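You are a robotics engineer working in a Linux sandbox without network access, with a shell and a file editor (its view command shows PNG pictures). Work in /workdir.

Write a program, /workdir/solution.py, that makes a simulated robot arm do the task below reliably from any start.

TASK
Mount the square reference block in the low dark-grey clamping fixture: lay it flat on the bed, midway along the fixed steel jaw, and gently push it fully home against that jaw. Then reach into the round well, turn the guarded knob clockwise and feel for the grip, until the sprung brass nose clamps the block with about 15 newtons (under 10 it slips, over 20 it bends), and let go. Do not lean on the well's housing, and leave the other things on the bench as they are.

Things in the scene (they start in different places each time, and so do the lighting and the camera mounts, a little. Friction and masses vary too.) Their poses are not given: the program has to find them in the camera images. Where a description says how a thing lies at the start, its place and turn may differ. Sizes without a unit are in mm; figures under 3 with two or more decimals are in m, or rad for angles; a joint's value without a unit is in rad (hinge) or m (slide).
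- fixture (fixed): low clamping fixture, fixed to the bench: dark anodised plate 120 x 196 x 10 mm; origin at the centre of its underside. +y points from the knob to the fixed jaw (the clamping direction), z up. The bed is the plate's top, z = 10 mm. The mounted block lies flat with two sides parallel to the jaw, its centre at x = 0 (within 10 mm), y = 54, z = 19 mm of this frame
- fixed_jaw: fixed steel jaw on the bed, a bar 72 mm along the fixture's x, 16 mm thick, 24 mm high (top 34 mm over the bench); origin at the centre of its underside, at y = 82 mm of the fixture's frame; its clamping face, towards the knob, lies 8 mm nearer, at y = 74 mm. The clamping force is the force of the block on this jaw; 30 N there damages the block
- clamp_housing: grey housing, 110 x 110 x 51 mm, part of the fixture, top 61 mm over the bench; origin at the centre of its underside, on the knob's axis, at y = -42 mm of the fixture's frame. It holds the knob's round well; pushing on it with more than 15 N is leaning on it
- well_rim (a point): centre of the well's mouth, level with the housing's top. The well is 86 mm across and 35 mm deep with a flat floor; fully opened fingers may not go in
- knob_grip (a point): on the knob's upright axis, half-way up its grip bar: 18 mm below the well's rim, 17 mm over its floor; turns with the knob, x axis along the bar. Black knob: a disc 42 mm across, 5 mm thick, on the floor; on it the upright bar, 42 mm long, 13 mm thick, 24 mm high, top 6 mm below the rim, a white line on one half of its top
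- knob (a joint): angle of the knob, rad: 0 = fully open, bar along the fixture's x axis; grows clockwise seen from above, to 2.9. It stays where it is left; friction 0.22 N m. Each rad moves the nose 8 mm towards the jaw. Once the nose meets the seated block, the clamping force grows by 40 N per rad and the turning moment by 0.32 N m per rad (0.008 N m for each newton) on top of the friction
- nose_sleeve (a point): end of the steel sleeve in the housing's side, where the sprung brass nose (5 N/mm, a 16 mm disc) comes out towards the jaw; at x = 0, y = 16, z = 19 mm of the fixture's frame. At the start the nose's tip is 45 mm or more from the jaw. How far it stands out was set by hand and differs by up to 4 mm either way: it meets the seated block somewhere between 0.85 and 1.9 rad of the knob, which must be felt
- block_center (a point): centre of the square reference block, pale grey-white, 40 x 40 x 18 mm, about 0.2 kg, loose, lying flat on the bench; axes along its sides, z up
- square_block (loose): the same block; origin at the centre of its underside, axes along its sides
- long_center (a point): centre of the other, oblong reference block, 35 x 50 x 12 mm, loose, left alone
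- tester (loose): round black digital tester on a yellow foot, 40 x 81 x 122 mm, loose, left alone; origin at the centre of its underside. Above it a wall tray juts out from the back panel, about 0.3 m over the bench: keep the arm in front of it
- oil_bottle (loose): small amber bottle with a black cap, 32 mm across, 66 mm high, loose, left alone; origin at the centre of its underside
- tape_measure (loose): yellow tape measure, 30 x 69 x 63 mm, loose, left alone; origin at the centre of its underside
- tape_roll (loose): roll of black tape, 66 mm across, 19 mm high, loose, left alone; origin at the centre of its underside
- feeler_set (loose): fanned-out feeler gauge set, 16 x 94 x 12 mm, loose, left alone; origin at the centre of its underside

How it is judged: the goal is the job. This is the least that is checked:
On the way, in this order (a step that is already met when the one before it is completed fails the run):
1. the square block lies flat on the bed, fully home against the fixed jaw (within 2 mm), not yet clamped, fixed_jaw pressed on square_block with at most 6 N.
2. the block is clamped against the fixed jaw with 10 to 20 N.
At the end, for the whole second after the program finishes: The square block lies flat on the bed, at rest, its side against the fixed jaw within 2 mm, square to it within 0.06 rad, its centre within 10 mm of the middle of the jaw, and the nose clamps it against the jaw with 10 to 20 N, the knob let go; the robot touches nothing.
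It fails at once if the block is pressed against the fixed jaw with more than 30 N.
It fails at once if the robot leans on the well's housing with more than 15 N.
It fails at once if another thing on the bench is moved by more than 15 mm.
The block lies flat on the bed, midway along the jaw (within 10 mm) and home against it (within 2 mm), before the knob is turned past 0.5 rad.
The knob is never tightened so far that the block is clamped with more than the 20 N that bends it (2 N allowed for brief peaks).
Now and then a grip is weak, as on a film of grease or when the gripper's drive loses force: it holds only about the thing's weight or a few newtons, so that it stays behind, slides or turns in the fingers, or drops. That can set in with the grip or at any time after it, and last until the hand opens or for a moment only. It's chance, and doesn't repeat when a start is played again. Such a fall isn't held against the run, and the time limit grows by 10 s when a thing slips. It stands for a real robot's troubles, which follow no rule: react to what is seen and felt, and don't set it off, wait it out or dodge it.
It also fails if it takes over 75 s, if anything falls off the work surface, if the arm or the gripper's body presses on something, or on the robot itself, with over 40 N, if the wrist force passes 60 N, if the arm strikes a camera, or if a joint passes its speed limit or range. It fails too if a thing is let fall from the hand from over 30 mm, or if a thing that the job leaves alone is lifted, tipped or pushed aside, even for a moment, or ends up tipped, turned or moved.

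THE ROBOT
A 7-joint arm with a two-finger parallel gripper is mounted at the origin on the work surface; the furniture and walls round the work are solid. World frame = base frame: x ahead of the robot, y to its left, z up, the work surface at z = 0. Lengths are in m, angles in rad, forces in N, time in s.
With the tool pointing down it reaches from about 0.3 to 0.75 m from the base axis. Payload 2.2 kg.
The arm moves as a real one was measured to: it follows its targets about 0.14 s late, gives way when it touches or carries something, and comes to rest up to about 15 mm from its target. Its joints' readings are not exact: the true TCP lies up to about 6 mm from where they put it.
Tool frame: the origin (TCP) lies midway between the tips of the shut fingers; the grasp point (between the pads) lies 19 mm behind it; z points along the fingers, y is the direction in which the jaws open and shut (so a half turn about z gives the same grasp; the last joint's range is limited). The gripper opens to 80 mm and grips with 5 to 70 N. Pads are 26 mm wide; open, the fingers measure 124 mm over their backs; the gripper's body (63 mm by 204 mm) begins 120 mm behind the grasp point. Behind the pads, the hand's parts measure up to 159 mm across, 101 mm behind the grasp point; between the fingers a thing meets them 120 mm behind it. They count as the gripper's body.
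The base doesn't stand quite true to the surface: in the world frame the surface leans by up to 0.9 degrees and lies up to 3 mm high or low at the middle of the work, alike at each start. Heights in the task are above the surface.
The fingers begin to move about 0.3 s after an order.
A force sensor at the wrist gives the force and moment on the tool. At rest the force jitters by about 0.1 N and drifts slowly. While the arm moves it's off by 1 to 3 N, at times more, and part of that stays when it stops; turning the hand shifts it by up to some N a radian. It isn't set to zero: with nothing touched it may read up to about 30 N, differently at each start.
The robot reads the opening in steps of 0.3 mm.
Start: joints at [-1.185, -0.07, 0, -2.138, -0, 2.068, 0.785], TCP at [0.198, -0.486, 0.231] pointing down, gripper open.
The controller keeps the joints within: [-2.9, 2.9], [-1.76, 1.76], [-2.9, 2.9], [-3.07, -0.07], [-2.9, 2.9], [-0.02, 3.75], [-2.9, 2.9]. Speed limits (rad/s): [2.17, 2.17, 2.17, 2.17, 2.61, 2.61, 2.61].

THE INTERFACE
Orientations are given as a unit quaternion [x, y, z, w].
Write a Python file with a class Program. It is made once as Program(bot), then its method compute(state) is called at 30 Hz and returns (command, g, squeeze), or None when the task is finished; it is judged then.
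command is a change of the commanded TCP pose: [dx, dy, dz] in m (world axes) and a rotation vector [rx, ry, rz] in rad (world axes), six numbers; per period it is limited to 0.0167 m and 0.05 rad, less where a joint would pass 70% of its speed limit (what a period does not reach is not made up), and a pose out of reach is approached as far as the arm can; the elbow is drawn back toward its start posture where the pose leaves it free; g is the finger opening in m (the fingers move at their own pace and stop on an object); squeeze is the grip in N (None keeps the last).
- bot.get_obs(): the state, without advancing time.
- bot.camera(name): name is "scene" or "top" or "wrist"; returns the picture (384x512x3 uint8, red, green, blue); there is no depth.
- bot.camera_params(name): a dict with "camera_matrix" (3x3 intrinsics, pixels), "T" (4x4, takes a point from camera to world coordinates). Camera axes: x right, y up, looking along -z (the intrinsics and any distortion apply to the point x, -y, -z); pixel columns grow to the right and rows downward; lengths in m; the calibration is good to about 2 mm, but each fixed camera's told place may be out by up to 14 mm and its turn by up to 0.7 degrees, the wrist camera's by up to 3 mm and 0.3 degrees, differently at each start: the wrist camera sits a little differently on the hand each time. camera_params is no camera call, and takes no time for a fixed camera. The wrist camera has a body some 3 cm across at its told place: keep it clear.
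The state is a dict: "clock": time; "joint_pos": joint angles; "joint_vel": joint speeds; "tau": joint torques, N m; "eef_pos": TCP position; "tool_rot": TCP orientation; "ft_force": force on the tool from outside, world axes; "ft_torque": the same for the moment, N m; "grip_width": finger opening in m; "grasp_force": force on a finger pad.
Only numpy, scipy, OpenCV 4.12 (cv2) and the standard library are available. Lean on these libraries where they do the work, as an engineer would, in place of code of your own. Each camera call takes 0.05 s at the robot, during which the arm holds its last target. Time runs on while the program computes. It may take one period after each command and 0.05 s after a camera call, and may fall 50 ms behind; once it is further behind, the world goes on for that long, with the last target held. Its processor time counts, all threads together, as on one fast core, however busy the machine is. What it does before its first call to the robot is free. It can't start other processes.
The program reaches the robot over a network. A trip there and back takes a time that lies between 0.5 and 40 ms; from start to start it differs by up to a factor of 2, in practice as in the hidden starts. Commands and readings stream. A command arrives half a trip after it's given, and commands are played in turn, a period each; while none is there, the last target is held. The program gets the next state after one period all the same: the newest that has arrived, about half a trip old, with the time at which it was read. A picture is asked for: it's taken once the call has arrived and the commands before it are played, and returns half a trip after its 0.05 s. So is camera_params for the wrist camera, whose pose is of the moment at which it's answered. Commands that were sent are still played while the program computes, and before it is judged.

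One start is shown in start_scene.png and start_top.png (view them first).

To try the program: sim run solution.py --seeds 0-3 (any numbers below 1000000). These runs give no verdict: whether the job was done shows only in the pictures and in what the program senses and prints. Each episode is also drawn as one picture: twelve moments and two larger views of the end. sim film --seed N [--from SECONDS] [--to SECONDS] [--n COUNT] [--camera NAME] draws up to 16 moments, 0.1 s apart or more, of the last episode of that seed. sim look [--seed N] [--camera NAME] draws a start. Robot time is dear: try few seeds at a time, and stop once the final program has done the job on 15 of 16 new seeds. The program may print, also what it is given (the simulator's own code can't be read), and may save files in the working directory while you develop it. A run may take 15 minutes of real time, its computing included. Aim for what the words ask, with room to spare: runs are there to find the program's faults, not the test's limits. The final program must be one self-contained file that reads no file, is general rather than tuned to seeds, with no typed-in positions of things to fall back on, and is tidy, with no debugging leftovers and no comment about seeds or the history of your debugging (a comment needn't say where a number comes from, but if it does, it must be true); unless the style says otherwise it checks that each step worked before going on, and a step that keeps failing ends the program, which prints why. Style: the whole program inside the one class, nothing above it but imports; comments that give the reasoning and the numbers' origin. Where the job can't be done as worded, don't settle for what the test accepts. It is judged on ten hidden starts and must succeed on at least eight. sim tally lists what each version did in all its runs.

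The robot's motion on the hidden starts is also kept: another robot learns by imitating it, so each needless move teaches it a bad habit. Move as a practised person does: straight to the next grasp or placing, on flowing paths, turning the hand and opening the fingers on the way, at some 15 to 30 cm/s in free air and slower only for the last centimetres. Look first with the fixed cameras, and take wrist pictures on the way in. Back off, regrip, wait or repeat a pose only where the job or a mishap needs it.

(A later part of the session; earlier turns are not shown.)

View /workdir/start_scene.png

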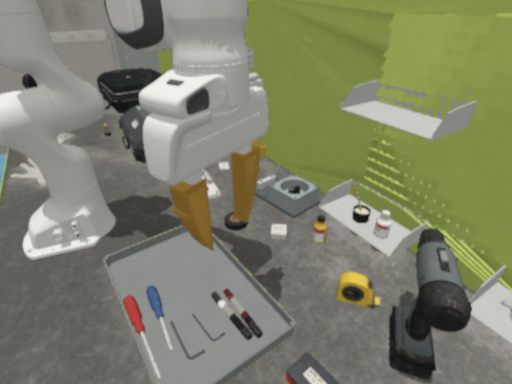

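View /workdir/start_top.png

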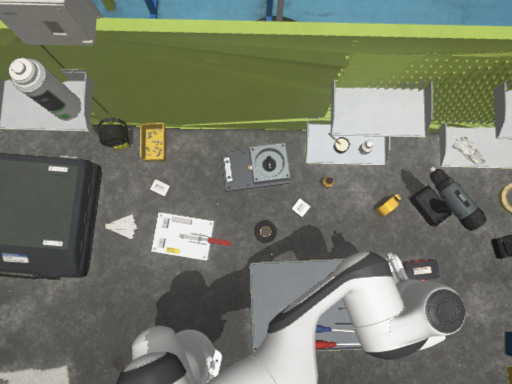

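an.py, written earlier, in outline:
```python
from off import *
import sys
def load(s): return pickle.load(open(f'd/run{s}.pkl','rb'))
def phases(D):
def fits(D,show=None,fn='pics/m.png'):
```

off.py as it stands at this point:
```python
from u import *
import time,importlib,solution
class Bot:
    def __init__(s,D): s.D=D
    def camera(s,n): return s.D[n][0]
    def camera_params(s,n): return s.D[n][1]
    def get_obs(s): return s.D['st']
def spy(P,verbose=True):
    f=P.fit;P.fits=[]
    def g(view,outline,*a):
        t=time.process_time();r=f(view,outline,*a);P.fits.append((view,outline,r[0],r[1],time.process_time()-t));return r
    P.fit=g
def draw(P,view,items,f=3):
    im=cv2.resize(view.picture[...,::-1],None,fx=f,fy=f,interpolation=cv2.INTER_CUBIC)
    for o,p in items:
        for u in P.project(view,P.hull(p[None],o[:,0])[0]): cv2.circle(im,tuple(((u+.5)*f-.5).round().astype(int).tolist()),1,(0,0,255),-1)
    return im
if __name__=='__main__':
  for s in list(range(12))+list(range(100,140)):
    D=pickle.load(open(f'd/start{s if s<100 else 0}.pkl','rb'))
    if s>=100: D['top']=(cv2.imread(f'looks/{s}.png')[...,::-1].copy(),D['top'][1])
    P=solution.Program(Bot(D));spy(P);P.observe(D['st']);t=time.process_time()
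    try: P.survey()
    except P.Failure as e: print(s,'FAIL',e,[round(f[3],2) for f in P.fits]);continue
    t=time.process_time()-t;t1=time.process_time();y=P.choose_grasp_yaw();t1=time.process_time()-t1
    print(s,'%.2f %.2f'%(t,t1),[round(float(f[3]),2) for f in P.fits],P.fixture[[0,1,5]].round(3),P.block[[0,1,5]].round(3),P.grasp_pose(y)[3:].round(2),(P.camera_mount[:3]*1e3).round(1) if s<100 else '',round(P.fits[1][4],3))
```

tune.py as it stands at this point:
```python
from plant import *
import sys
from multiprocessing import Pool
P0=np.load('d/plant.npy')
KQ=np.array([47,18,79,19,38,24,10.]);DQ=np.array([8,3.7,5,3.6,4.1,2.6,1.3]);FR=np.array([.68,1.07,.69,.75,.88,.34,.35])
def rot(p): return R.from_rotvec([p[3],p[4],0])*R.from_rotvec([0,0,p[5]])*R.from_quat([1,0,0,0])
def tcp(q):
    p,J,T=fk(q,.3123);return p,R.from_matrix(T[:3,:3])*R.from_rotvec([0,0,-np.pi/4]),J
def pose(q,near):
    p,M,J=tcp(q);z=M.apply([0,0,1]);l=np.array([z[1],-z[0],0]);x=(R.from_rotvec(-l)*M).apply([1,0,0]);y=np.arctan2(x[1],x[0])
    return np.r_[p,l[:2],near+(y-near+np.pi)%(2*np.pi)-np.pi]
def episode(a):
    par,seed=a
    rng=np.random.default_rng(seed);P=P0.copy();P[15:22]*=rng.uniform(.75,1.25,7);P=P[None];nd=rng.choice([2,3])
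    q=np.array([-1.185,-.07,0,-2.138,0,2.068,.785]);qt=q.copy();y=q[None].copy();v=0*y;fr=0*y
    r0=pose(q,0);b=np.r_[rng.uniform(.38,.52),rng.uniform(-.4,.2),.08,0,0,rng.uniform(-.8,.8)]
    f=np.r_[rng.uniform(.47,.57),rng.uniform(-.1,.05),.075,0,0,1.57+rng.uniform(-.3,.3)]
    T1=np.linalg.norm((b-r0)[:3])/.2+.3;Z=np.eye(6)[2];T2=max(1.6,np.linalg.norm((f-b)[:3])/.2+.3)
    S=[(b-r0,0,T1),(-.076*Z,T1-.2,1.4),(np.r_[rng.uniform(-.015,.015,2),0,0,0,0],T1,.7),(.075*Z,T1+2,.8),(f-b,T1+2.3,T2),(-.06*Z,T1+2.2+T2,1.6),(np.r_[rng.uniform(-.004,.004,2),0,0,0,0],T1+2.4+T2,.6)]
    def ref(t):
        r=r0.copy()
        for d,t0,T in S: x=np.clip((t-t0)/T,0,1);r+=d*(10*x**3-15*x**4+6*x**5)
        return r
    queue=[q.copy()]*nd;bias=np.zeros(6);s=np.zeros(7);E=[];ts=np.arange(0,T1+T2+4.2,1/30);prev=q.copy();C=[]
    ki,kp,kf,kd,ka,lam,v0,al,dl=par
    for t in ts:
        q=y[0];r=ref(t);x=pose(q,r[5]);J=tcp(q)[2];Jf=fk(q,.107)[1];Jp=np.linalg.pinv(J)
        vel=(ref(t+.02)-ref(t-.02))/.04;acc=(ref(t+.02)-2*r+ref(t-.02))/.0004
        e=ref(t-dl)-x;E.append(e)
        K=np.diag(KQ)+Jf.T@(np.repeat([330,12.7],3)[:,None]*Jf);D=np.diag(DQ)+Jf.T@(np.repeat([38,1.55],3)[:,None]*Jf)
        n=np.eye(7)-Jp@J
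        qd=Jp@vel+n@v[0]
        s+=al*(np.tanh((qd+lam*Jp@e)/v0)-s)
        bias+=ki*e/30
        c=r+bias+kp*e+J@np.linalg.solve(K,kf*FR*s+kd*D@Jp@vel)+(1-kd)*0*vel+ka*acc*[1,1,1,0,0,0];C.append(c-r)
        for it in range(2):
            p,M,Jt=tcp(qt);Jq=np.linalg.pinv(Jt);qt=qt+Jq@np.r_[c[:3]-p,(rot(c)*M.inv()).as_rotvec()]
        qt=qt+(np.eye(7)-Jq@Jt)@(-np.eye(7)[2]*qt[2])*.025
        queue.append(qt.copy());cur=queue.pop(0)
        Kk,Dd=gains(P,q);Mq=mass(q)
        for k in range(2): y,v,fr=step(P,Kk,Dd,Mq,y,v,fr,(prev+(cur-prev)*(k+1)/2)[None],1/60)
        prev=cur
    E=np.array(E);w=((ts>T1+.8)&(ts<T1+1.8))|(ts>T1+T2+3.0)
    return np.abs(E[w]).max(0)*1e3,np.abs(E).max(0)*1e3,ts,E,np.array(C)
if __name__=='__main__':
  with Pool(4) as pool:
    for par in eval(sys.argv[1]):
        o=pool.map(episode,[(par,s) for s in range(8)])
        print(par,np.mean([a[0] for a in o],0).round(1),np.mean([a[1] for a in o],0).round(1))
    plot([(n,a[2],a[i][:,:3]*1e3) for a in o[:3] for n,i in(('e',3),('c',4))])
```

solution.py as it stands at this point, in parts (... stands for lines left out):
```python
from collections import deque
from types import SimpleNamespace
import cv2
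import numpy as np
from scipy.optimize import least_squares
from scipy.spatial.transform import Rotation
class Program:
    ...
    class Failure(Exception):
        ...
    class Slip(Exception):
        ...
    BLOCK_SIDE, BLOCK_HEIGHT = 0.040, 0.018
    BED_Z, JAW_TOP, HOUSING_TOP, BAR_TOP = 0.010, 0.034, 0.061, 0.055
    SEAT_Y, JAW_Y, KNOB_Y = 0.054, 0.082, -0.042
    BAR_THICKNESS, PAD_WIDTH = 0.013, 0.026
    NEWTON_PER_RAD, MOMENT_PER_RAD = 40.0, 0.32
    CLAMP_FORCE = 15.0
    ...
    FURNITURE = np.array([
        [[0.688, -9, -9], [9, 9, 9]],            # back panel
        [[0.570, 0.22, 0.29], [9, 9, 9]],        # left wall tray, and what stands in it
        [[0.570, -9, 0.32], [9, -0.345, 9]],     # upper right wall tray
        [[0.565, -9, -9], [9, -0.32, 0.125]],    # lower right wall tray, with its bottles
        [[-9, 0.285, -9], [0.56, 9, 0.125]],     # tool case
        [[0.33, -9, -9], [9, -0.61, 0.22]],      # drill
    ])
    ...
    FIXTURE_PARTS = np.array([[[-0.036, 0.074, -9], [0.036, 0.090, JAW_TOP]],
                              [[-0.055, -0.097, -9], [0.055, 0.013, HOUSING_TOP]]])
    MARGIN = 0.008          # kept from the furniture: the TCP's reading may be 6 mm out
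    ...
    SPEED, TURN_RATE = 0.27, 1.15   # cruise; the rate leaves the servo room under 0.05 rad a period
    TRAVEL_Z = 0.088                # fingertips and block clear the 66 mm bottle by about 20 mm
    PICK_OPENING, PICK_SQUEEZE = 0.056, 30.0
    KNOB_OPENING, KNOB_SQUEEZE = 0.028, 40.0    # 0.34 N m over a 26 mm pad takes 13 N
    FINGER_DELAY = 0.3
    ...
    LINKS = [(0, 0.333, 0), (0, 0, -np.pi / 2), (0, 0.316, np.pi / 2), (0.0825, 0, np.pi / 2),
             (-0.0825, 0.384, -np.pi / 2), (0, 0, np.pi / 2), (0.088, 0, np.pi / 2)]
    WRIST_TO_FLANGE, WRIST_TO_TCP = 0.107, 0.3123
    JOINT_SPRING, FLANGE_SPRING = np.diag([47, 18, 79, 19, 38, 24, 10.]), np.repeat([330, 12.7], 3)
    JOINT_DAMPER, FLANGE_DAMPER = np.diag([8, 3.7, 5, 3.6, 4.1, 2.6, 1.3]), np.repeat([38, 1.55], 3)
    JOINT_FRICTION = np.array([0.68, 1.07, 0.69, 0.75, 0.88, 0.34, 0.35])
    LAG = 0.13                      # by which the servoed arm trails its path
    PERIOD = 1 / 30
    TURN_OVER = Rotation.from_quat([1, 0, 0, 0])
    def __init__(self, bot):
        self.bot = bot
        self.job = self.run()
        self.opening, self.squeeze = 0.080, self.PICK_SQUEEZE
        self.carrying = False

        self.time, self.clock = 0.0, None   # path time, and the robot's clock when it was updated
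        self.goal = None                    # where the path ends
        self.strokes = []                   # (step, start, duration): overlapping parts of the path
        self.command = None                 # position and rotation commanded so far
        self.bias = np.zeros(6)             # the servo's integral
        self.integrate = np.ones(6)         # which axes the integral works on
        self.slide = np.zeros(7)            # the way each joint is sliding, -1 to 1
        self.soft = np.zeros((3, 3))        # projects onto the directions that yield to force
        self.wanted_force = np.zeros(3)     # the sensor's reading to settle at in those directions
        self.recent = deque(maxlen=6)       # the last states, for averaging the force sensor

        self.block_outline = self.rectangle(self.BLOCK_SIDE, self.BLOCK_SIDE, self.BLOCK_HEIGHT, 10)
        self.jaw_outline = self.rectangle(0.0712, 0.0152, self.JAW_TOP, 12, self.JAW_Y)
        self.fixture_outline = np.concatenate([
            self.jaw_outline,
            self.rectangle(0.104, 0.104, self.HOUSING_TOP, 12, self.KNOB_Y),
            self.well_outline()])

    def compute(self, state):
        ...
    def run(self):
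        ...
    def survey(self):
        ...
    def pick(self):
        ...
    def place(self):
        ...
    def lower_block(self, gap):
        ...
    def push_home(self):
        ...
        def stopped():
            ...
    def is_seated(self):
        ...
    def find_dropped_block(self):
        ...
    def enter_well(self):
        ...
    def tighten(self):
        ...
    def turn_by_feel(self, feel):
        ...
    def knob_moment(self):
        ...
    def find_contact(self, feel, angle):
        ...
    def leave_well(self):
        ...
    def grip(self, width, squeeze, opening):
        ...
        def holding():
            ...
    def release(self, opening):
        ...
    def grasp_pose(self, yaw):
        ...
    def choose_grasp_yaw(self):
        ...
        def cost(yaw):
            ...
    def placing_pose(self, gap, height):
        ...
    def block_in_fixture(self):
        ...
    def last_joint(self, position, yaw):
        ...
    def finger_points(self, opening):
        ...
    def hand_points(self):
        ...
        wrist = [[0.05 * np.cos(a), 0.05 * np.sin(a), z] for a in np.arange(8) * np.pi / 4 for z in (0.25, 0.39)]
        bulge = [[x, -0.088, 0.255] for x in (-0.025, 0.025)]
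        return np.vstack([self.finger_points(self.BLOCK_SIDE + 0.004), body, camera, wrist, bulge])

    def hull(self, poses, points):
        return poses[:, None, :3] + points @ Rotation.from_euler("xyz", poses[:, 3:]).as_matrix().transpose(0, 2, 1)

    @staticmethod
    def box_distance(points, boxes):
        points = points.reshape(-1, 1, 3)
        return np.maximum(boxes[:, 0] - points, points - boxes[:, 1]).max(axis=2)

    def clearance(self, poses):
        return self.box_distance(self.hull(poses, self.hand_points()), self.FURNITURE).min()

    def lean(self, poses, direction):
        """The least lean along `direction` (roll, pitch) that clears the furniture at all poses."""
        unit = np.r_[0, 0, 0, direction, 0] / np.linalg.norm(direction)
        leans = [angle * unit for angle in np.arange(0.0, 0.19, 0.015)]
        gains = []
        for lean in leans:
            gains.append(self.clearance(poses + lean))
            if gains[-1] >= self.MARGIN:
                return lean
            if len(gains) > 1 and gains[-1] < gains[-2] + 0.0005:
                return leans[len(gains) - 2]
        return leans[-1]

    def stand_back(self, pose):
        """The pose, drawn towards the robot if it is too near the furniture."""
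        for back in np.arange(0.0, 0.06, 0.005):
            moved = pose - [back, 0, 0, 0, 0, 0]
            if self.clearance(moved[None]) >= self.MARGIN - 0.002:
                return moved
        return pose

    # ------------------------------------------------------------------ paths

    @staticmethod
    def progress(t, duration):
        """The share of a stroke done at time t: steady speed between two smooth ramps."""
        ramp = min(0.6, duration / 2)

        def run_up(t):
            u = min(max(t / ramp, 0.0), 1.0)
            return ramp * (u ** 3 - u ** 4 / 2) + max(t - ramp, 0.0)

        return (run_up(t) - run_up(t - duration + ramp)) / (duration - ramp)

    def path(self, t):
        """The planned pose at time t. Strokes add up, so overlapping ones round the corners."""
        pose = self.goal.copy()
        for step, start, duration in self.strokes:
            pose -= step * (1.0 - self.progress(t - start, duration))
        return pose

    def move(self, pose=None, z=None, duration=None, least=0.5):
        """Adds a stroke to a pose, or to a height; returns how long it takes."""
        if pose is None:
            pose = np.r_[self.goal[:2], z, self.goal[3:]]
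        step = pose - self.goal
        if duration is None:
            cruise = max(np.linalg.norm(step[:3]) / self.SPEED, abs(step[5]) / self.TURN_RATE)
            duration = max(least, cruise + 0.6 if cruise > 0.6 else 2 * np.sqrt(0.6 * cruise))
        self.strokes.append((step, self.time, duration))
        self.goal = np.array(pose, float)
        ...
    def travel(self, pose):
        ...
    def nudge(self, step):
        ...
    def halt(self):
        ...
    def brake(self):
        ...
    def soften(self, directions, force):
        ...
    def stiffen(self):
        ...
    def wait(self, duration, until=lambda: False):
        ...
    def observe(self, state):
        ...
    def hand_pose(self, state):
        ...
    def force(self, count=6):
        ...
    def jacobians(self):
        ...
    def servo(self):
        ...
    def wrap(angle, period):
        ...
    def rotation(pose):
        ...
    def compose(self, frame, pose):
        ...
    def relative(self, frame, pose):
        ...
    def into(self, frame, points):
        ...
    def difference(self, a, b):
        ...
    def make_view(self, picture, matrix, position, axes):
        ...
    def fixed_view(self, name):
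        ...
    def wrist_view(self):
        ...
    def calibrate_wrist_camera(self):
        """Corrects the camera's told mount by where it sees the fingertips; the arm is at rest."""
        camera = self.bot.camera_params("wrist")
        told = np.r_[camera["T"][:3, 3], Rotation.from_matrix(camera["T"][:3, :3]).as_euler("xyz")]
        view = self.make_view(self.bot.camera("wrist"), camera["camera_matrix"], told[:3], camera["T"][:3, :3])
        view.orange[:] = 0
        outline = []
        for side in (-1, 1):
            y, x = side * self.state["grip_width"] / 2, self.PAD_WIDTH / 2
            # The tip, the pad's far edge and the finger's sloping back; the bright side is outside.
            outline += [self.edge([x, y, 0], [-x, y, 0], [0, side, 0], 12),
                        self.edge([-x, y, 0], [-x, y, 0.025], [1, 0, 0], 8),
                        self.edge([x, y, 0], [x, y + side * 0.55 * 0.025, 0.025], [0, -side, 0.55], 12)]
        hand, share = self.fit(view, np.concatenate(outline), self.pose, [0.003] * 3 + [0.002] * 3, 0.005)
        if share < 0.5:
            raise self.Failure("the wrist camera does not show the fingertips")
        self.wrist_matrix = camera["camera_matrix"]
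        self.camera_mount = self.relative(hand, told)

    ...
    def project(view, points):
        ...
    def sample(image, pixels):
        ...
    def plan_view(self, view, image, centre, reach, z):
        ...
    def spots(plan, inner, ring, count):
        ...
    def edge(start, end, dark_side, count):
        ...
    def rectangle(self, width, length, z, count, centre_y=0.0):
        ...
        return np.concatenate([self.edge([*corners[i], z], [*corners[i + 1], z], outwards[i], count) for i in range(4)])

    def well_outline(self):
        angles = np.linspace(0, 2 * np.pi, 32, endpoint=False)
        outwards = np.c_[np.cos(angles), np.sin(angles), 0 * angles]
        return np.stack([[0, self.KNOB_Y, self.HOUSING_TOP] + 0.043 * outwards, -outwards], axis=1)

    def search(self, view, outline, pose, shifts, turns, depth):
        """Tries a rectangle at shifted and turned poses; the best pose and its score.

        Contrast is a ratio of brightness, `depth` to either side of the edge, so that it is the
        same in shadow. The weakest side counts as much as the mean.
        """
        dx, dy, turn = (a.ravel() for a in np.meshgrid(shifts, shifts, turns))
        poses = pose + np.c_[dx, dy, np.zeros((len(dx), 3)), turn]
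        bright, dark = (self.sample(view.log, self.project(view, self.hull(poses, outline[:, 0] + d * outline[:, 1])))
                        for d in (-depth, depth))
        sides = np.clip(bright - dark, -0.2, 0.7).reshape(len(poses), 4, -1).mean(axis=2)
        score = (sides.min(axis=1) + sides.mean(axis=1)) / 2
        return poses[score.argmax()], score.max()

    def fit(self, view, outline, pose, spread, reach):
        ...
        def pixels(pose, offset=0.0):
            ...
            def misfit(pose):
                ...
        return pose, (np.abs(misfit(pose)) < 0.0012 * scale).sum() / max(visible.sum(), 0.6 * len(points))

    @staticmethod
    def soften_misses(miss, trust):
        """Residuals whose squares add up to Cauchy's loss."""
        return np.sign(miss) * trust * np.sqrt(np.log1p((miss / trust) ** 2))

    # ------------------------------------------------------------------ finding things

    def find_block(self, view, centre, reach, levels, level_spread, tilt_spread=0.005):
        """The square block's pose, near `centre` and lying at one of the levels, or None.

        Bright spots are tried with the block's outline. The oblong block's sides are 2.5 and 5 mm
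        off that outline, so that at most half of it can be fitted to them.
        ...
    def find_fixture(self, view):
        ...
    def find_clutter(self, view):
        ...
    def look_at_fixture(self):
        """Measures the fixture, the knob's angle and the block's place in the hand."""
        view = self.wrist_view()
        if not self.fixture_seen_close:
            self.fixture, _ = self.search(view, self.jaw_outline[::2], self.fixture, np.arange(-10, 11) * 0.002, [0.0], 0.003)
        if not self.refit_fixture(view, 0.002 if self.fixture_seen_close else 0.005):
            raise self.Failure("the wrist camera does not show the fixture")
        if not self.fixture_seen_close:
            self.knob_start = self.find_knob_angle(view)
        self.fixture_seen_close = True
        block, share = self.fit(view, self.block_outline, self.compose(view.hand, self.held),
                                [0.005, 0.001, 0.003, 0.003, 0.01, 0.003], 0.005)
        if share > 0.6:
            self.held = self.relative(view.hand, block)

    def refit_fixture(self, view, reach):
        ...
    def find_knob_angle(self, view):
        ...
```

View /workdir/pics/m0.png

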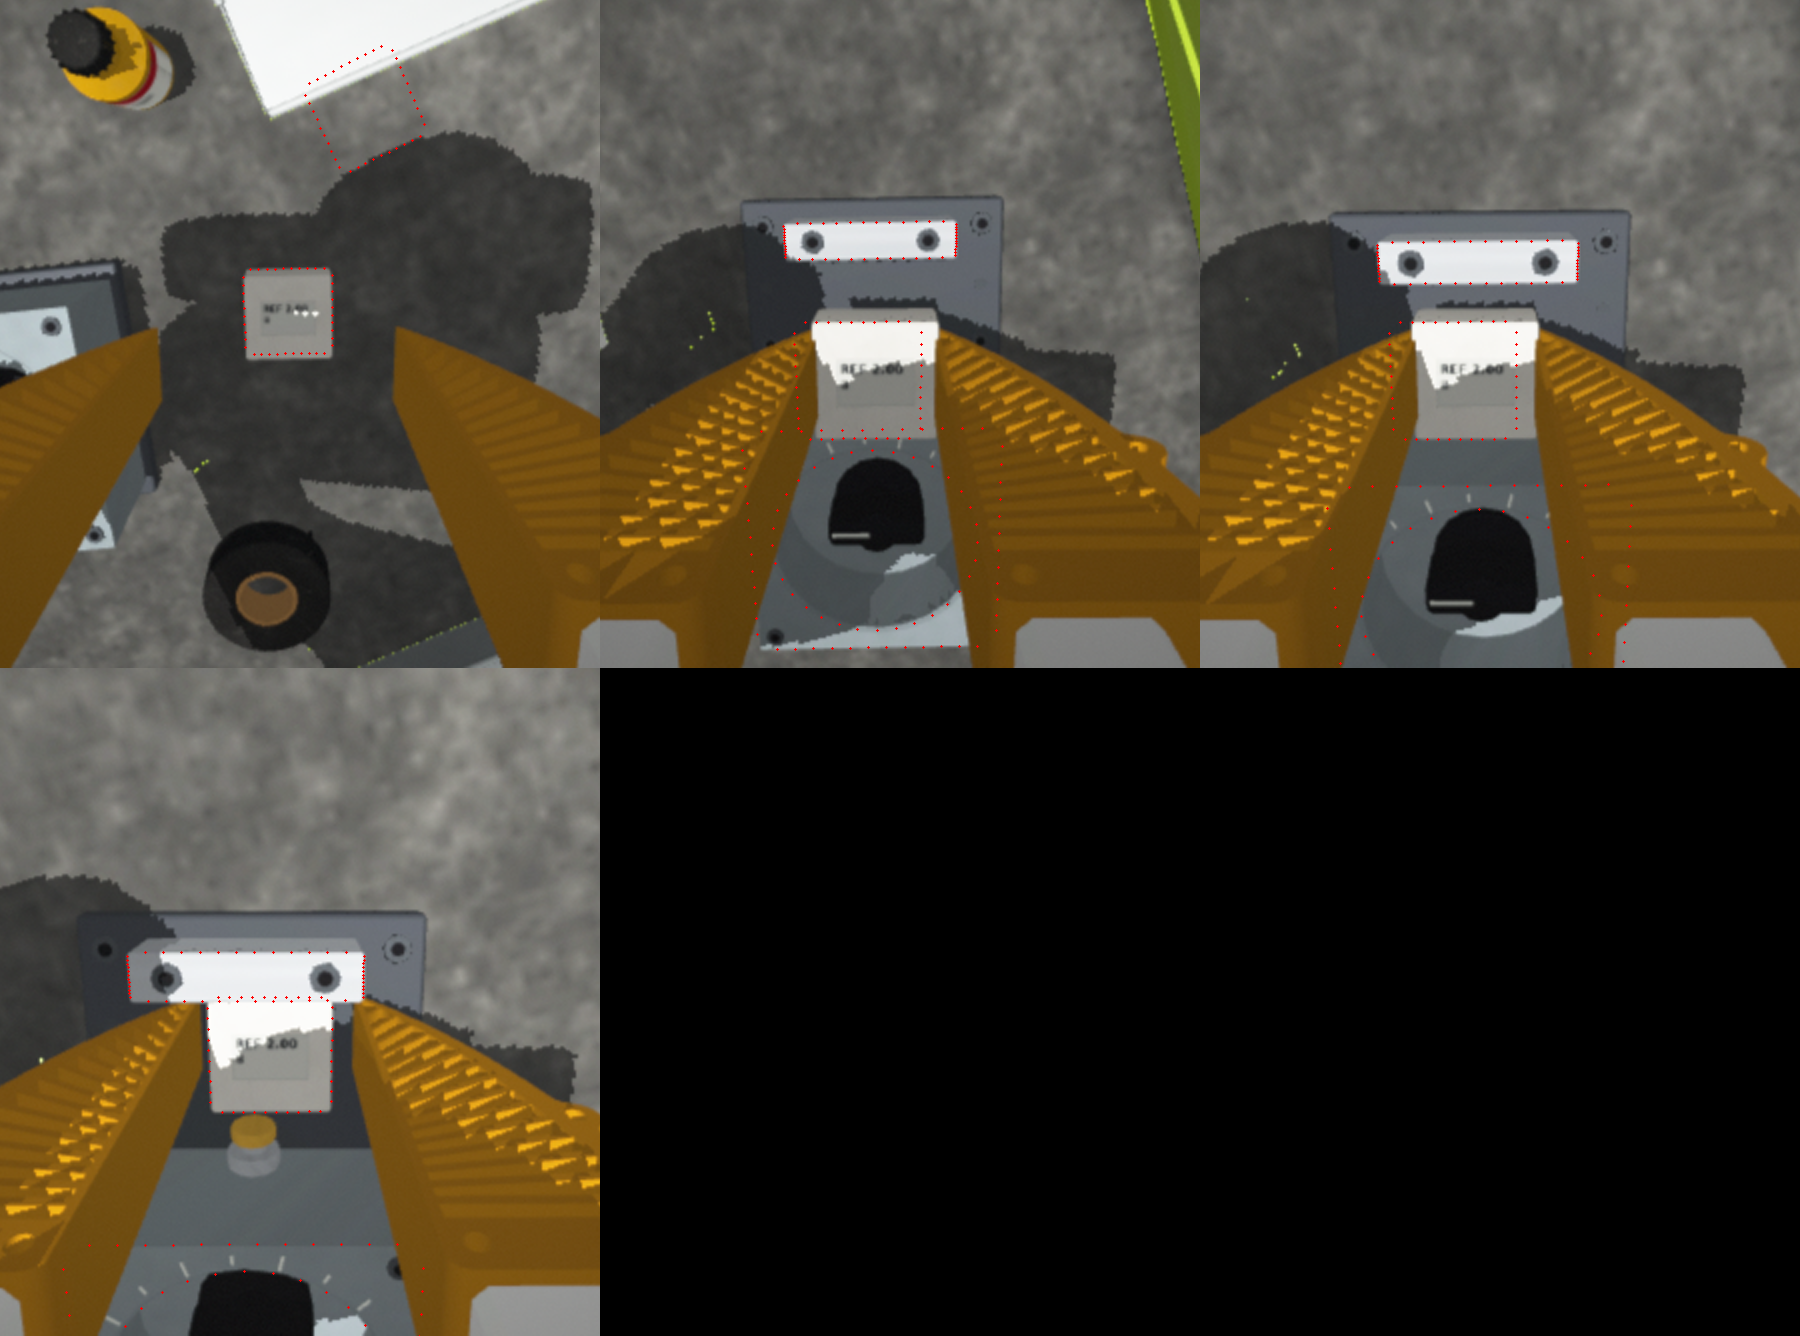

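```bash
cd /workdir; python3 - <<'E'
s=open('tune.py').read()
s=s.replace("nd=rng.choice([2,3])","nd=1;fd=rng.uniform(0.0,.8)")
s=s.replace("x=np.clip((t-t0)/T,0,1);r+=d*(10*x**3-15*x**4+6*x**5)","r+=d*prog(t-t0,T)")
s=s.replace("def episode","from solution import Program\nprog=Program.progress\ndef episode")
s=s.replace("T1=np.linalg.norm((b-r0)[:3])/.2+.3","T1=np.linalg.norm((b-r0)[:3])/.27+.6").replace("T2=max(1.6,np.linalg.norm((f-b)[:3])/.2+.3)","T2=max(2.2,np.linalg.norm((f-b)[:3])/.27+.6)")
s=s.replace("(-.076*Z,T1-.2,1.4)","(-.025*Z,T1-.3,.9),(-.056*Z,T1+.1,1.)").replace("(-.06*Z,T1+2.2+T2,1.6)","(-.015*Z,T1+2.05+T2,.8),(-.025*Z,T1+2.4+T2,.8),(-.034*Z,T1+3.+T2,1.15)")
s=s.replace("ki,kp,kf,kd,ka,lam,v0,al,dl=par","ki,kp,kf,kd,ka,lam,v0,al,dl,kv=par")
s=s.replace("c=r+bias+kp*e+","ev=(ref(t-dl+.02)-ref(t-dl-.02))/.04-J@v[0]\n        c=r+bias+kv*ev+kp*e+")
s=s.replace("cur=queue.pop(0)","new=queue.pop(0);cur=new*(1-fd)+old*fd;old=new").replace("prev=q.copy();C=[]","prev=q.copy();old=q.copy();C=[]")
s=s.replace("(ts>T1+T2+3.0)","(ts>T1+T2+3.3)").replace("T1+T2+4.2","T1+T2+4.6")
s=s[:s.index("if __name__")]+'''
if __name__=='__main__':
  with Pool(4) as pool:
    def J(par):
        o=pool.map(episode,[(par,s) for s in range(8)])
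        a=np.mean([x[0] for x in o],0);b=np.mean([x[3][:,:3].std(0) for x in o],0)*1e3;jerk=np.mean([np.diff(x[4][:,:3],2,axis=0).std() for x in o])*1e3
        return a[:3]@[1,1.5,.7]+.1*a[3:].sum()+b.sum()+jerk,a,b,jerk
    p=np.array([2.5,.7,.9,.9,.012,3,.02,.5,.13,0]);print(J(p))
    p=np.array([2.5,.7,.9,.9,.010,3,.02,.5,.11,0.04]);st=np.array([.7,.25,.1,.1,.003,1.2,.007,.15,.012,.03]);best=J(p);print(best)
    for rnd in range(3):
        for i in range(10):
            for sg in(1,-1):
                z=p.copy();z[i]+=sg*st[i];r=J(z)
                if r[0]<best[0]-.01: p,best=z,r;break
        print(p,best,flush=True);st*=.75
'''
open('tune2.py','w').write(s)
E
OMP_NUM_THREADS=1 python3 tune2.py
```

```bash
cd /workdir; cat > ed.py <<'E'
s=open('/workdir/solution.py').read()
def rep(a,b):
    global s
    assert s.count(a)==1,(a,s.count(a));s=s.replace(a,b)
def between(a,b,new):
    global s
    i=s.index(a);j=s.index(b,i);s=s[:i]+new+s[j:]
def save(): open('/workdir/solution.py','w').write(s)
E
python3 - <<'E'
from ed import *
between('''    @staticmethod
    def edge(''','''    def search(''','''    @staticmethod
    def outline(points, dark_side, tangent, drop=0.0):
        """Points on a thing's edges, each with the way to the edge's dark side, the way along the
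        edge, and the way to the foot of the side face below it."""
        return np.stack(np.broadcast_arrays(points, dark_side, tangent, [0.0, 0.0, -drop]), axis=1)

    def line(self, start, end, dark_side, count, drop=0.0):
        tangent = np.subtract(end, start)
        return self.outline(np.linspace(start, end, count + 2)[1:-1], dark_side, tangent / np.linalg.norm(tangent), drop)

    def rectangle(self, width, length, z, count, centre_y=0.0, drop=0.0):
        """A bright top face, with `count` points on each of its sides: +x, +y, -x, -y."""
        corners = np.array([[1, -1], [1, 1], [-1, 1], [-1, -1], [1, -1]]) * [width / 2, length / 2] + [0, centre_y]
        outwards = [[1, 0, 0], [0, 1, 0], [-1, 0, 0], [0, -1, 0]]
        return np.concatenate([self.line([*corners[i], z], [*corners[i + 1], z], outwards[i], count, drop)
                               for i in range(4)])

    def well_outline(self):
        angles = np.linspace(0, 2 * np.pi, 32, endpoint=False)
        outwards = np.c_[np.cos(angles), np.sin(angles), 0 * angles]
        return self.outline([0, self.KNOB_Y, self.HOUSING_TOP] + 0.043 * outwards, -outwards, np.cross([0, 0, 1], outwards))

''')
between('''    def fit(''','''    # ------------------------------------------------------------------ finding things''','''    def fit(self, view, outline, prior, spread, reach):
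        """Fits an outline to the picture's edges within `reach` of it.

        `spread` is how far the prior may be out, along and about its own axes. Returns the pose,
        and the share of the outline not hidden by the fingers that lies within 1.2 mm of an edge.
        In shadow a side face is as bright as the top, so its foot may stand in for the top's edge.
        """
        points, dark_side, tangent, drop = outline.transpose(1, 0, 2)
        spread, axes = np.array(spread), self.rotation(prior).as_matrix()

        def pixels(step, offset=0.0):
            shift, turn = (step * spread).reshape(2, 3)
            return self.project(view, prior[:3] + ((points + offset) @ cv2.Rodrigues(turn)[0].T + shift) @ axes.T)

        scale = view.matrix[0, 0] / np.linalg.norm(prior[:3] + axes @ points.mean(axis=0) - view.position)
        step = np.zeros(6)
        for stage, radius in enumerate(np.maximum(np.array([1.0, 0.5, 0.0]) * reach * scale, 2.0)):
            at = pixels(step)
            normal = (pixels(step, 0.001 * tangent) - at) @ [[0, 1], [-1, 0]]
            normal /= np.linalg.norm(normal, axis=1, keepdims=True)
            normal *= np.sign(((pixels(step, 0.001 * dark_side) - at) * normal).sum(axis=1, keepdims=True))
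            foot = np.maximum(((pixels(step, drop) - at) * normal).sum(axis=1), 0.0)
            edge, visible, found = self.find_edges(view, at, normal, radius, foot)
            if stage == 0:
                found &= foot < 1.5     # start from the edges that cannot be mistaken
            if found.sum() < 6:
                return prior, 0.0

            def misses(step):
                top = ((pixels(step) - edge) * normal).sum(axis=1)
                return np.where(np.abs(top + foot) < np.abs(top), top + foot, top)[found]

            def residuals(step):
                # Cauchy's loss: far misses are edges of shadows or of other things.
                miss, trust = misses(step), max(0.4, radius / 4)
                return np.r_[np.sign(miss) * trust * np.sqrt(np.log1p((miss / trust) ** 2)) / 0.5, step]

            step = least_squares(residuals, step, method="lm", x_scale=1.0, max_nfev=60, xtol=1e-3, ftol=1e-3).x
        share = (np.abs(misses(step)) < 0.0012 * scale).sum() / max(visible.sum(), 0.6 * len(points))
        return self.compose(prior, step * spread), share

    def find_edges(self, view, at, normal, radius, foot):
        """Where the brightness falls most along each normal, from -radius to foot + radius pixels.

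        Returns those pixels, which points are in plain view, and which of them have an edge.
        """
        offsets = np.arange(-radius - 1.0, radius + foot.max() + 1.01, 0.25)
        profile = self.sample(view.pale, at[:, None] + offsets[:, None] * normal[:, None])
        offsets = offsets[4:-4]
        fall = (profile[:, :-8] - profile[:, 8:]) * (offsets <= radius + foot[:, None])
        rows, best = np.arange(len(at)), fall.argmax(axis=1)
        weight = np.maximum(fall - 0.6 * fall[rows, best, None], 0) * (np.abs(offsets - offsets[best, None]) <= 1.0)
        edge = at + normal * (weight @ offsets / (weight.sum(axis=1) + 1e-9))[:, None]
        visible = ((at > 2) & (at < np.array(view.pale.shape[::-1]) - 3)).all(axis=1)
        visible &= self.sample(view.orange, (at - normal)[None])[0] == 0
        return edge, visible, visible & (fall[rows, best] > 0.1 * profile[rows, best] + 3)

''')
import ed
ed.s=ed.s.replace('self.edge(','self.line(')
rep('self.BLOCK_SIDE, self.BLOCK_HEIGHT, 10)','self.BLOCK_SIDE, self.BLOCK_HEIGHT, 10, drop=self.BLOCK_HEIGHT)')
rep('self.JAW_TOP, 12, self.JAW_Y)','self.JAW_TOP, 12, self.JAW_Y, self.JAW_TOP - self.BED_Z)')
rep('''        block, share = self.fit(view, self.block_outline, self.compose(view.hand, self.held),
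                                [0.005, 0.001, 0.003, 0.003, 0.01, 0.003], 0.005)
        if share > 0.6:''','''        # The pads fix the rest; only the two free sides tell how the block sits along them.
        free_sides = self.block_outline[self.block_outline[:, 1, 0] != 0]
        block, share = self.fit(view, free_sides, self.compose(view.hand, self.held),
                                [0.005, 1e-4, 0.001, 1e-4, 0.005, 1e-4], 0.005)
        if share > 0.45:''')
save()
E
cat > refit.py <<'E'
from an import *
for s in sys.argv[1:]:
    D=load(s);Q=solution.Program(None);print('seed',s);fx=None;held=None
    for f in D['fits']:
        if f['hand'] is None: continue
        v=Q.make_view(f['pic'],*f['cam']);t=time.process_time();n=len(f['outline'])
        if n==128: r=Q.fit(v,Q.fixture_outline,f['prior'] if fx is None else fx,[.005]*5+[.02] if fx is None else [.002]*5+[.008],.005 if fx is None else .002);fx=r[0];p=r[0]
        elif f['phase']=='place':
            o=Q.block_outline;r=Q.fit(v,o[o[:,1,0]!=0],f['prior'] if held is None else Q.compose(f['hand'],held),[.005,1e-4,.001,1e-4,.005,1e-4],.005);p=held=Q.relative(f['hand'],r[0])
        elif f['phase']=='is_seated':
            seat=Q.compose(fx,[0,.054,.01,0,0,0]);r=Q.fit(v,Q.block_outline,seat,[.01,.01,.01,.01,.01,.1],.006);p=Q.relative(seat,r[0])
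        else: r=Q.fit(v,Q.block_outline,f['prior'],[.01,.01,.004,.005,.005,.2],.005);p=r[0]
        print('%.2f'%f['t'],f['phase'],n,p,'%.2f'%r[1],'%.3f'%(time.process_time()-t))
E
OMP_NUM_THREADS=1 python3 refit.py 0 11;  OMP_NUM_THREADS=1 python3 off.py | sed 's/np.float64//g' | cut -c1-140
```

```text
(np.float64(9.528425446366366), array([1.4706, 0.8476, 1.5851, 3.2199, 2.4995, 4.8112]), array([1.3793, 1.6364, 1.3377]), np.float64(0.27037705924063166))
(np.float64(7.088875405640898), array([1.2725, 0.8641, 0.8225, 3.0421, 2.6242, 2.7471]), array([0.9539, 0.9303, 0.9612]), np.float64(0.25774357254435615))
[3.2  0.95 0.8  0.9  0.01 4.2  0.02 0.5  0.11 0.07] (np.float64(5.870841205812148), array([1.0454, 0.6663, 0.6798, 2.8067, 2.2557, 2.1362]), array([0.8249, 0.7591, 0.7896]), np.float64(0.2567010965430776))
[3.725  1.1375 0.725  0.9    0.01   5.1    0.02   0.5    0.11   0.0925] (np.float64(5.312230047000823), array([0.9555, 0.5804, 0.5953, 2.7053, 2.0557, 1.9637]), array([0.7601, 0.6697, 0.703 ]), np.float64(0.26408600386353115))
[4.1188 1.2781 0.725  0.9    0.01   5.775  0.02   0.5    0.11   0.1094] (np.float64(4.9848773366452885), array([0.8894, 0.5497, 0.5407, 2.5537, 1.908 , 1.8145]), array([0.7128, 0.6181, 0.649 ]), np.float64(0.28484939824219724))
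```

```text
seed 0
2.58  40 [ 0.4799 -0.3004 -0.002  -0.0014 -0.      1.1859] 1.00 0.027
2.58  40 [ 0.551  -0.3665  0.0001  0.     -0.      0.0551] 0.25 0.025
6.71  128 [ 0.5064 -0.1252  0.0008  0.0015  0.0017 -0.3012] 0.71 0.030
6.71  40 [ 0.5233 -0.0834  0.0806 -0.0019 -0.0013  1.256 ] 0.83 0.025
7.43  128 [ 0.507  -0.1255  0.0011  0.0015  0.0017 -0.2981] 0.65 0.022
7.43  40 [ 0.521  -0.0794  0.0459  0.0042 -0.0027  1.267 ] 0.83 0.025
11.30  128 [ 0.507  -0.1256  0.0009  0.0025  0.0019 -0.2977] 0.59 0.026
11.30  40 [ 0.5231 -0.074   0.011   0.0032  0.0031 -0.3025] 0.31 0.021
seed 11
3.88  40 [ 0.4016  0.1904 -0.001  -0.0001  0.      1.1021] 1.00 0.025
8.06  128 [ 0.4925 -0.0719 -0.0002  0.0116 -0.0002 -0.2936] 0.93 0.031
8.06  40 [ 0.5061 -0.0126  0.0793  0.0009 -0.0008  1.2729] 0.92 0.025
8.74  128 [ 0.493  -0.0719  0.0001  0.0122 -0.0006 -0.2907] 0.81 0.031
8.74  40 [ 0.5057 -0.0218  0.049   0.0012 -0.0063  1.2767] 0.83 0.020
0 0.39 0.00 [1.0, 0.73, 1.0] [ 0.515 -0.121 -0.31 ] [ 0.488 -0.297  1.18 ] [ 0.    0.   -0.39] [ 66.4  -6.9 183.8] 0.018
1 0.46 0.00 [0.98, 0.84, 1.0] [ 0.538 -0.111  0.265] [ 0.384 -0.363  1.273] [0.   0.   1.27] [ 66.   -9.7 184.2] 0.024
2 0.47 0.00 [1.0, 0.59, 1.0] [ 0.549 -0.088 -0.25 ] [ 0.45  -0.244  1.347] [ 0.    0.   -0.22] [ 67.   -7.3 185.2] 0.023
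3 0.47 0.02 [1.0, 0.69, 1.0] [ 0.569 -0.055  0.051] [ 0.521 -0.499  0.834] [-0.09 -0.08  0.83] [ 64.8  -7.8 183.4] 0.025
4 0.31 0.00 [0.98, 0.76, 1.0] [ 0.538 -0.086 -0.265] [ 0.496 -0.236  0.843] [0.   0.   0.84] [ 64.2  -7.7 187. ] 0.015
5 0.36 0.00 [1.0, 0.84, 1.0] [ 0.543 -0.126 -0.14 ] [0.517 0.033 0.785] [0.   0.   0.79] [ 62.7  -7.  185.3] 0.022
6 0.50 0.01 [1.0, 0.7, 1.0] [ 0.532 -0.092 -0.071] [0.501 0.224 0.158] [0.   0.   0.16] [ 65.1  -6.9 182.4] 0.035
7 0.47 0.00 [1.0, 0.73, 1.0] [ 0.553 -0.103 -0.163] [ 0.38  -0.325  0.611] [0.   0.   0.61] [ 65.   -8.4 183.7] 0.023
8 0.48 0.00 [1.0, 0.71, 1.0] [ 0.563 -0.105  0.165] [0.476 0.178 1.185] [0.   0.   1.18] [ 65.6  -8.7 183.7] 0.026
9 0.55 0.01 [1.0, 0.71, 1.0] [ 0.512 -0.14   0.161] [0.479 0.208 0.43 ] [0.   0.   0.43] [ 64.7  -6.6 184. ] 0.042
10 0.54 0.00 [1.0, 0.84, 1.0] [ 0.524 -0.172 -0.217] [ 0.394 -0.204  0.663] [ 0.    0.   -0.91] [ 66.4  -9.7 186.3] 0.03
11 0.55 0.01 [1.0, 0.8, 1.0] [ 0.474 -0.069 -0.28 ] [0.382 0.188 1.108] [ 0.    0.   -0.46] [ 67.2  -6.7 185.7] 0.027
100 0.57 0.01 [1.0, 0.8, 1.0] [ 0.521 -0.009 -0.283] [0.431 0.228 1.127] [ 0.    0.   -0.44]  0.035
101 0.55 0.00 [1.0, 0.87, 1.0] [ 0.512 -0.069  0.03 ] [ 0.431 -0.441  1.22 ] [0.   0.   1.22]  0.03
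102 0.58 0.00 [1.0, 0.79, 1.0] [ 0.546 -0.072 -0.097] [ 0.386 -0.312  0.517] [0.   0.   0.52]  0.035
103 0.56 0.02 [1.0, 0.8, 1.0] [ 0.52  -0.148  0.209] [0.61  0.051 0.731] [-0.06 -0.07  0.73]  0.03
104 0.52 0.00 [1.0, 0.69, 1.0] [ 0.511 -0.072 -0.218] [0.517 0.117 1.041] [0.   0.   1.04]  0.031
105 0.51 0.00 [1.0, 0.8, 1.0] [ 0.539 -0.095  0.029] [ 0.503 -0.287  1.029] [0.   0.   1.03]  0.022
106 0.56 0.01 [1.0, 0.8, 1.0] [ 0.541 -0.095 -0.034] [0.456 0.192 0.813] [0.   0.   0.81]  0.027
107 0.56 0.01 [1.0, 0.8, 1.0] [ 0.556 -0.075  0.161] [ 0.509 -0.363  0.718] [0.   0.   0.72]  0.032
108 0.43 0.00 [1.0, 0.8, 1.0] [ 0.551 -0.16  -0.114] [ 0.355 -0.315  1.003] [0. 0. 1.]  0.02
109 0.38 0.01 [1.0, 0.7, 0.97] [ 0.502 -0.113 -0.126] [0.397 0.2   0.204] [0.  0.  0.2]  0.019
110 0.55 0.01 [1.0, 0.9, 1.0] [ 0.582 -0.102 -0.025] [0.464 0.154 0.492] [0.   0.   0.49]  0.03
111 0.55 0.01 [1.0, 0.68, 0.97] [ 0.546 -0.062  0.115] [0.469 0.098 0.822] [0.   0.   0.82]  0.031
112 0.57 0.01 [1.0, 0.73, 1.0] [ 0.565 -0.036 -0.274] [0.462 0.147 0.084] [0.   0.   0.08]  0.042
113 0.57 0.03 [1.0, 0.8, 1.0] [ 0.549 -0.082  0.03 ] [ 0.531 -0.392  1.016] [ 0.09 -0.15 -0.56]  0.027
114 0.55 0.01 [1.0, 0.8, 1.0] [ 0.555 -0.149  0.105] [0.513 0.058 0.3  ] [0.  0.  0.3]  0.024
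115 0.56 0.00 [1.0, 0.79, 1.0] [ 0.583 -0.184  0.191] [ 0.418 -0.251  0.146] [0.   0.   0.15]  0.031
116 0.56 0.00 [1.0, 0.74, 1.0] [ 0.527 -0.053  0.238] [ 0.365 -0.233  0.665] [ 0.    0.   -0.91]  0.03
117 0.58 0.00 [1.0, 0.69, 1.0] [ 0.504 -0.077 -0.114] [ 0.498 -0.283  0.492] [0.   0.   0.49]  0.033
118 0.53 0.01 [1.0, 0.84, 1.0] [ 0.517 -0.008 -0.192] [ 0.455 -0.387  1.126] [0.   0.   1.13]  0.028
119 0.29 0.00 [1.0, 0.77, 1.0] [ 0.581 -0.118 -0.19 ] [0.526 0.064 0.136] [0.   0.   0.14]  0.017
120 0.26 0.00 [1.0, 0.81, 1.0] [ 0.571 -0.16   0.094] [0.485 0.262 0.742] [0.   0.   0.74]  0.017
121 0.36 0.01 [1.0, 0.77, 0.9, 0.4, 0.4, 0.23, 0.47] [ 0.595 -0.045  0.051] [ 0.517 -0.324 -0.02 ] [ 0.    0.   -0.02]  0.017
122 0.28 0.00 [1.0, 0.7, 1.0] [ 0.552 -0.13  -0.154] [0.463 0.272 1.476] [0.   0.   1.48]  0.019
123 0.27 0.00 [1.0, 0.83, 1.0] [ 0.567 -0.046 -0.213] [ 0.483 -0.286  0.898] [0.  0.  0.9]  0.016
124 0.26 0.00 [1.0, 0.78, 1.0] [ 0.551 -0.123  0.159] [0.434 0.139 1.02 ] [0.   0.   1.02]  0.016
125 0.26 0.00 [1.0, 0.8, 1.0] [ 0.519 -0.109 -0.216] [ 0.442 -0.485  0.526] [ 0.    0.   -1.04]  0.016
126 0.29 0.00 [1.0, 0.67, 0.97] [ 0.536 -0.078  0.297] [0.526 0.124 0.981] [0.   0.   0.98]  0.021
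127 0.28 0.00 [1.0, 0.77, 1.0] [ 0.561 -0.172  0.245] [0.405 0.192 0.911] [0.   0.   0.91]  0.014
128 0.27 0.00 [1.0, 0.7, 1.0] [ 0.595 -0.144 -0.044] [0.558 0.072 1.009] [0.   0.   1.01]  0.017
129 0.28 0.00 [1.0, 0.62, 1.0] [ 0.528 -0.032  0.19 ] [ 0.478 -0.243  0.395] [0.  0.  0.4]  0.019
130 0.27 0.01 [1.0, 0.91, 1.0] [ 0.514 -0.114 -0.041] [0.506 0.219 0.624] [0.   0.   0.62]  0.019
131 0.26 0.00 [1.0, 0.75, 1.0] [ 0.524 -0.021 -0.237] [0.411 0.208 1.171] [ 0.   0.  -0.4]  0.017
132 0.28 0.00 [1.0, 0.73, 1.0] [ 0.538 -0.045  0.194] [0.512 0.187 1.103] [0.  0.  1.1]  0.018
133 0.29 0.01 [1.0, 0.88, 1.0] [ 0.592 -0.016  0.056] [ 0.514 -0.38   1.051] [ 0.01 -0.01 -0.52]  0.018
134 0.28 0.00 [1.0, 0.8, 1.0] [ 0.476 -0.188  0.166] [0.468 0.097 0.549] [0.   0.   0.55]  0.02
135 0.27 0.00 [1.0, 0.77, 1.0] [ 0.572 -0.173  0.265] [0.542 0.11  0.952] [0.   0.   0.95]  0.016
136 0.50 0.00 [1.0, 0.69, 1.0] [ 0.542 -0.047 -0.114] [ 0.559 -0.202  0.613] [ 0.    0.   -0.96]  0.023
137 0.52 0.01 [1.0, 0.78, 1.0] [ 0.598 -0.112  0.09 ] [0.494 0.212 0.   ] [0. 0. 0.]  0.029
138 0.52 0.00 [1.0, 0.77, 1.0] [ 0.558 -0.15   0.249] [ 0.405 -0.208  0.038] [0.   0.   0.04]  0.025
139 0.47 0.02 [1.0, 0.88, 1.0] [ 0.482 -0.135 -0.283] [ 0.514 -0.376  0.976] [ 0.01 -0.01 -0.6 ]  0.032
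```

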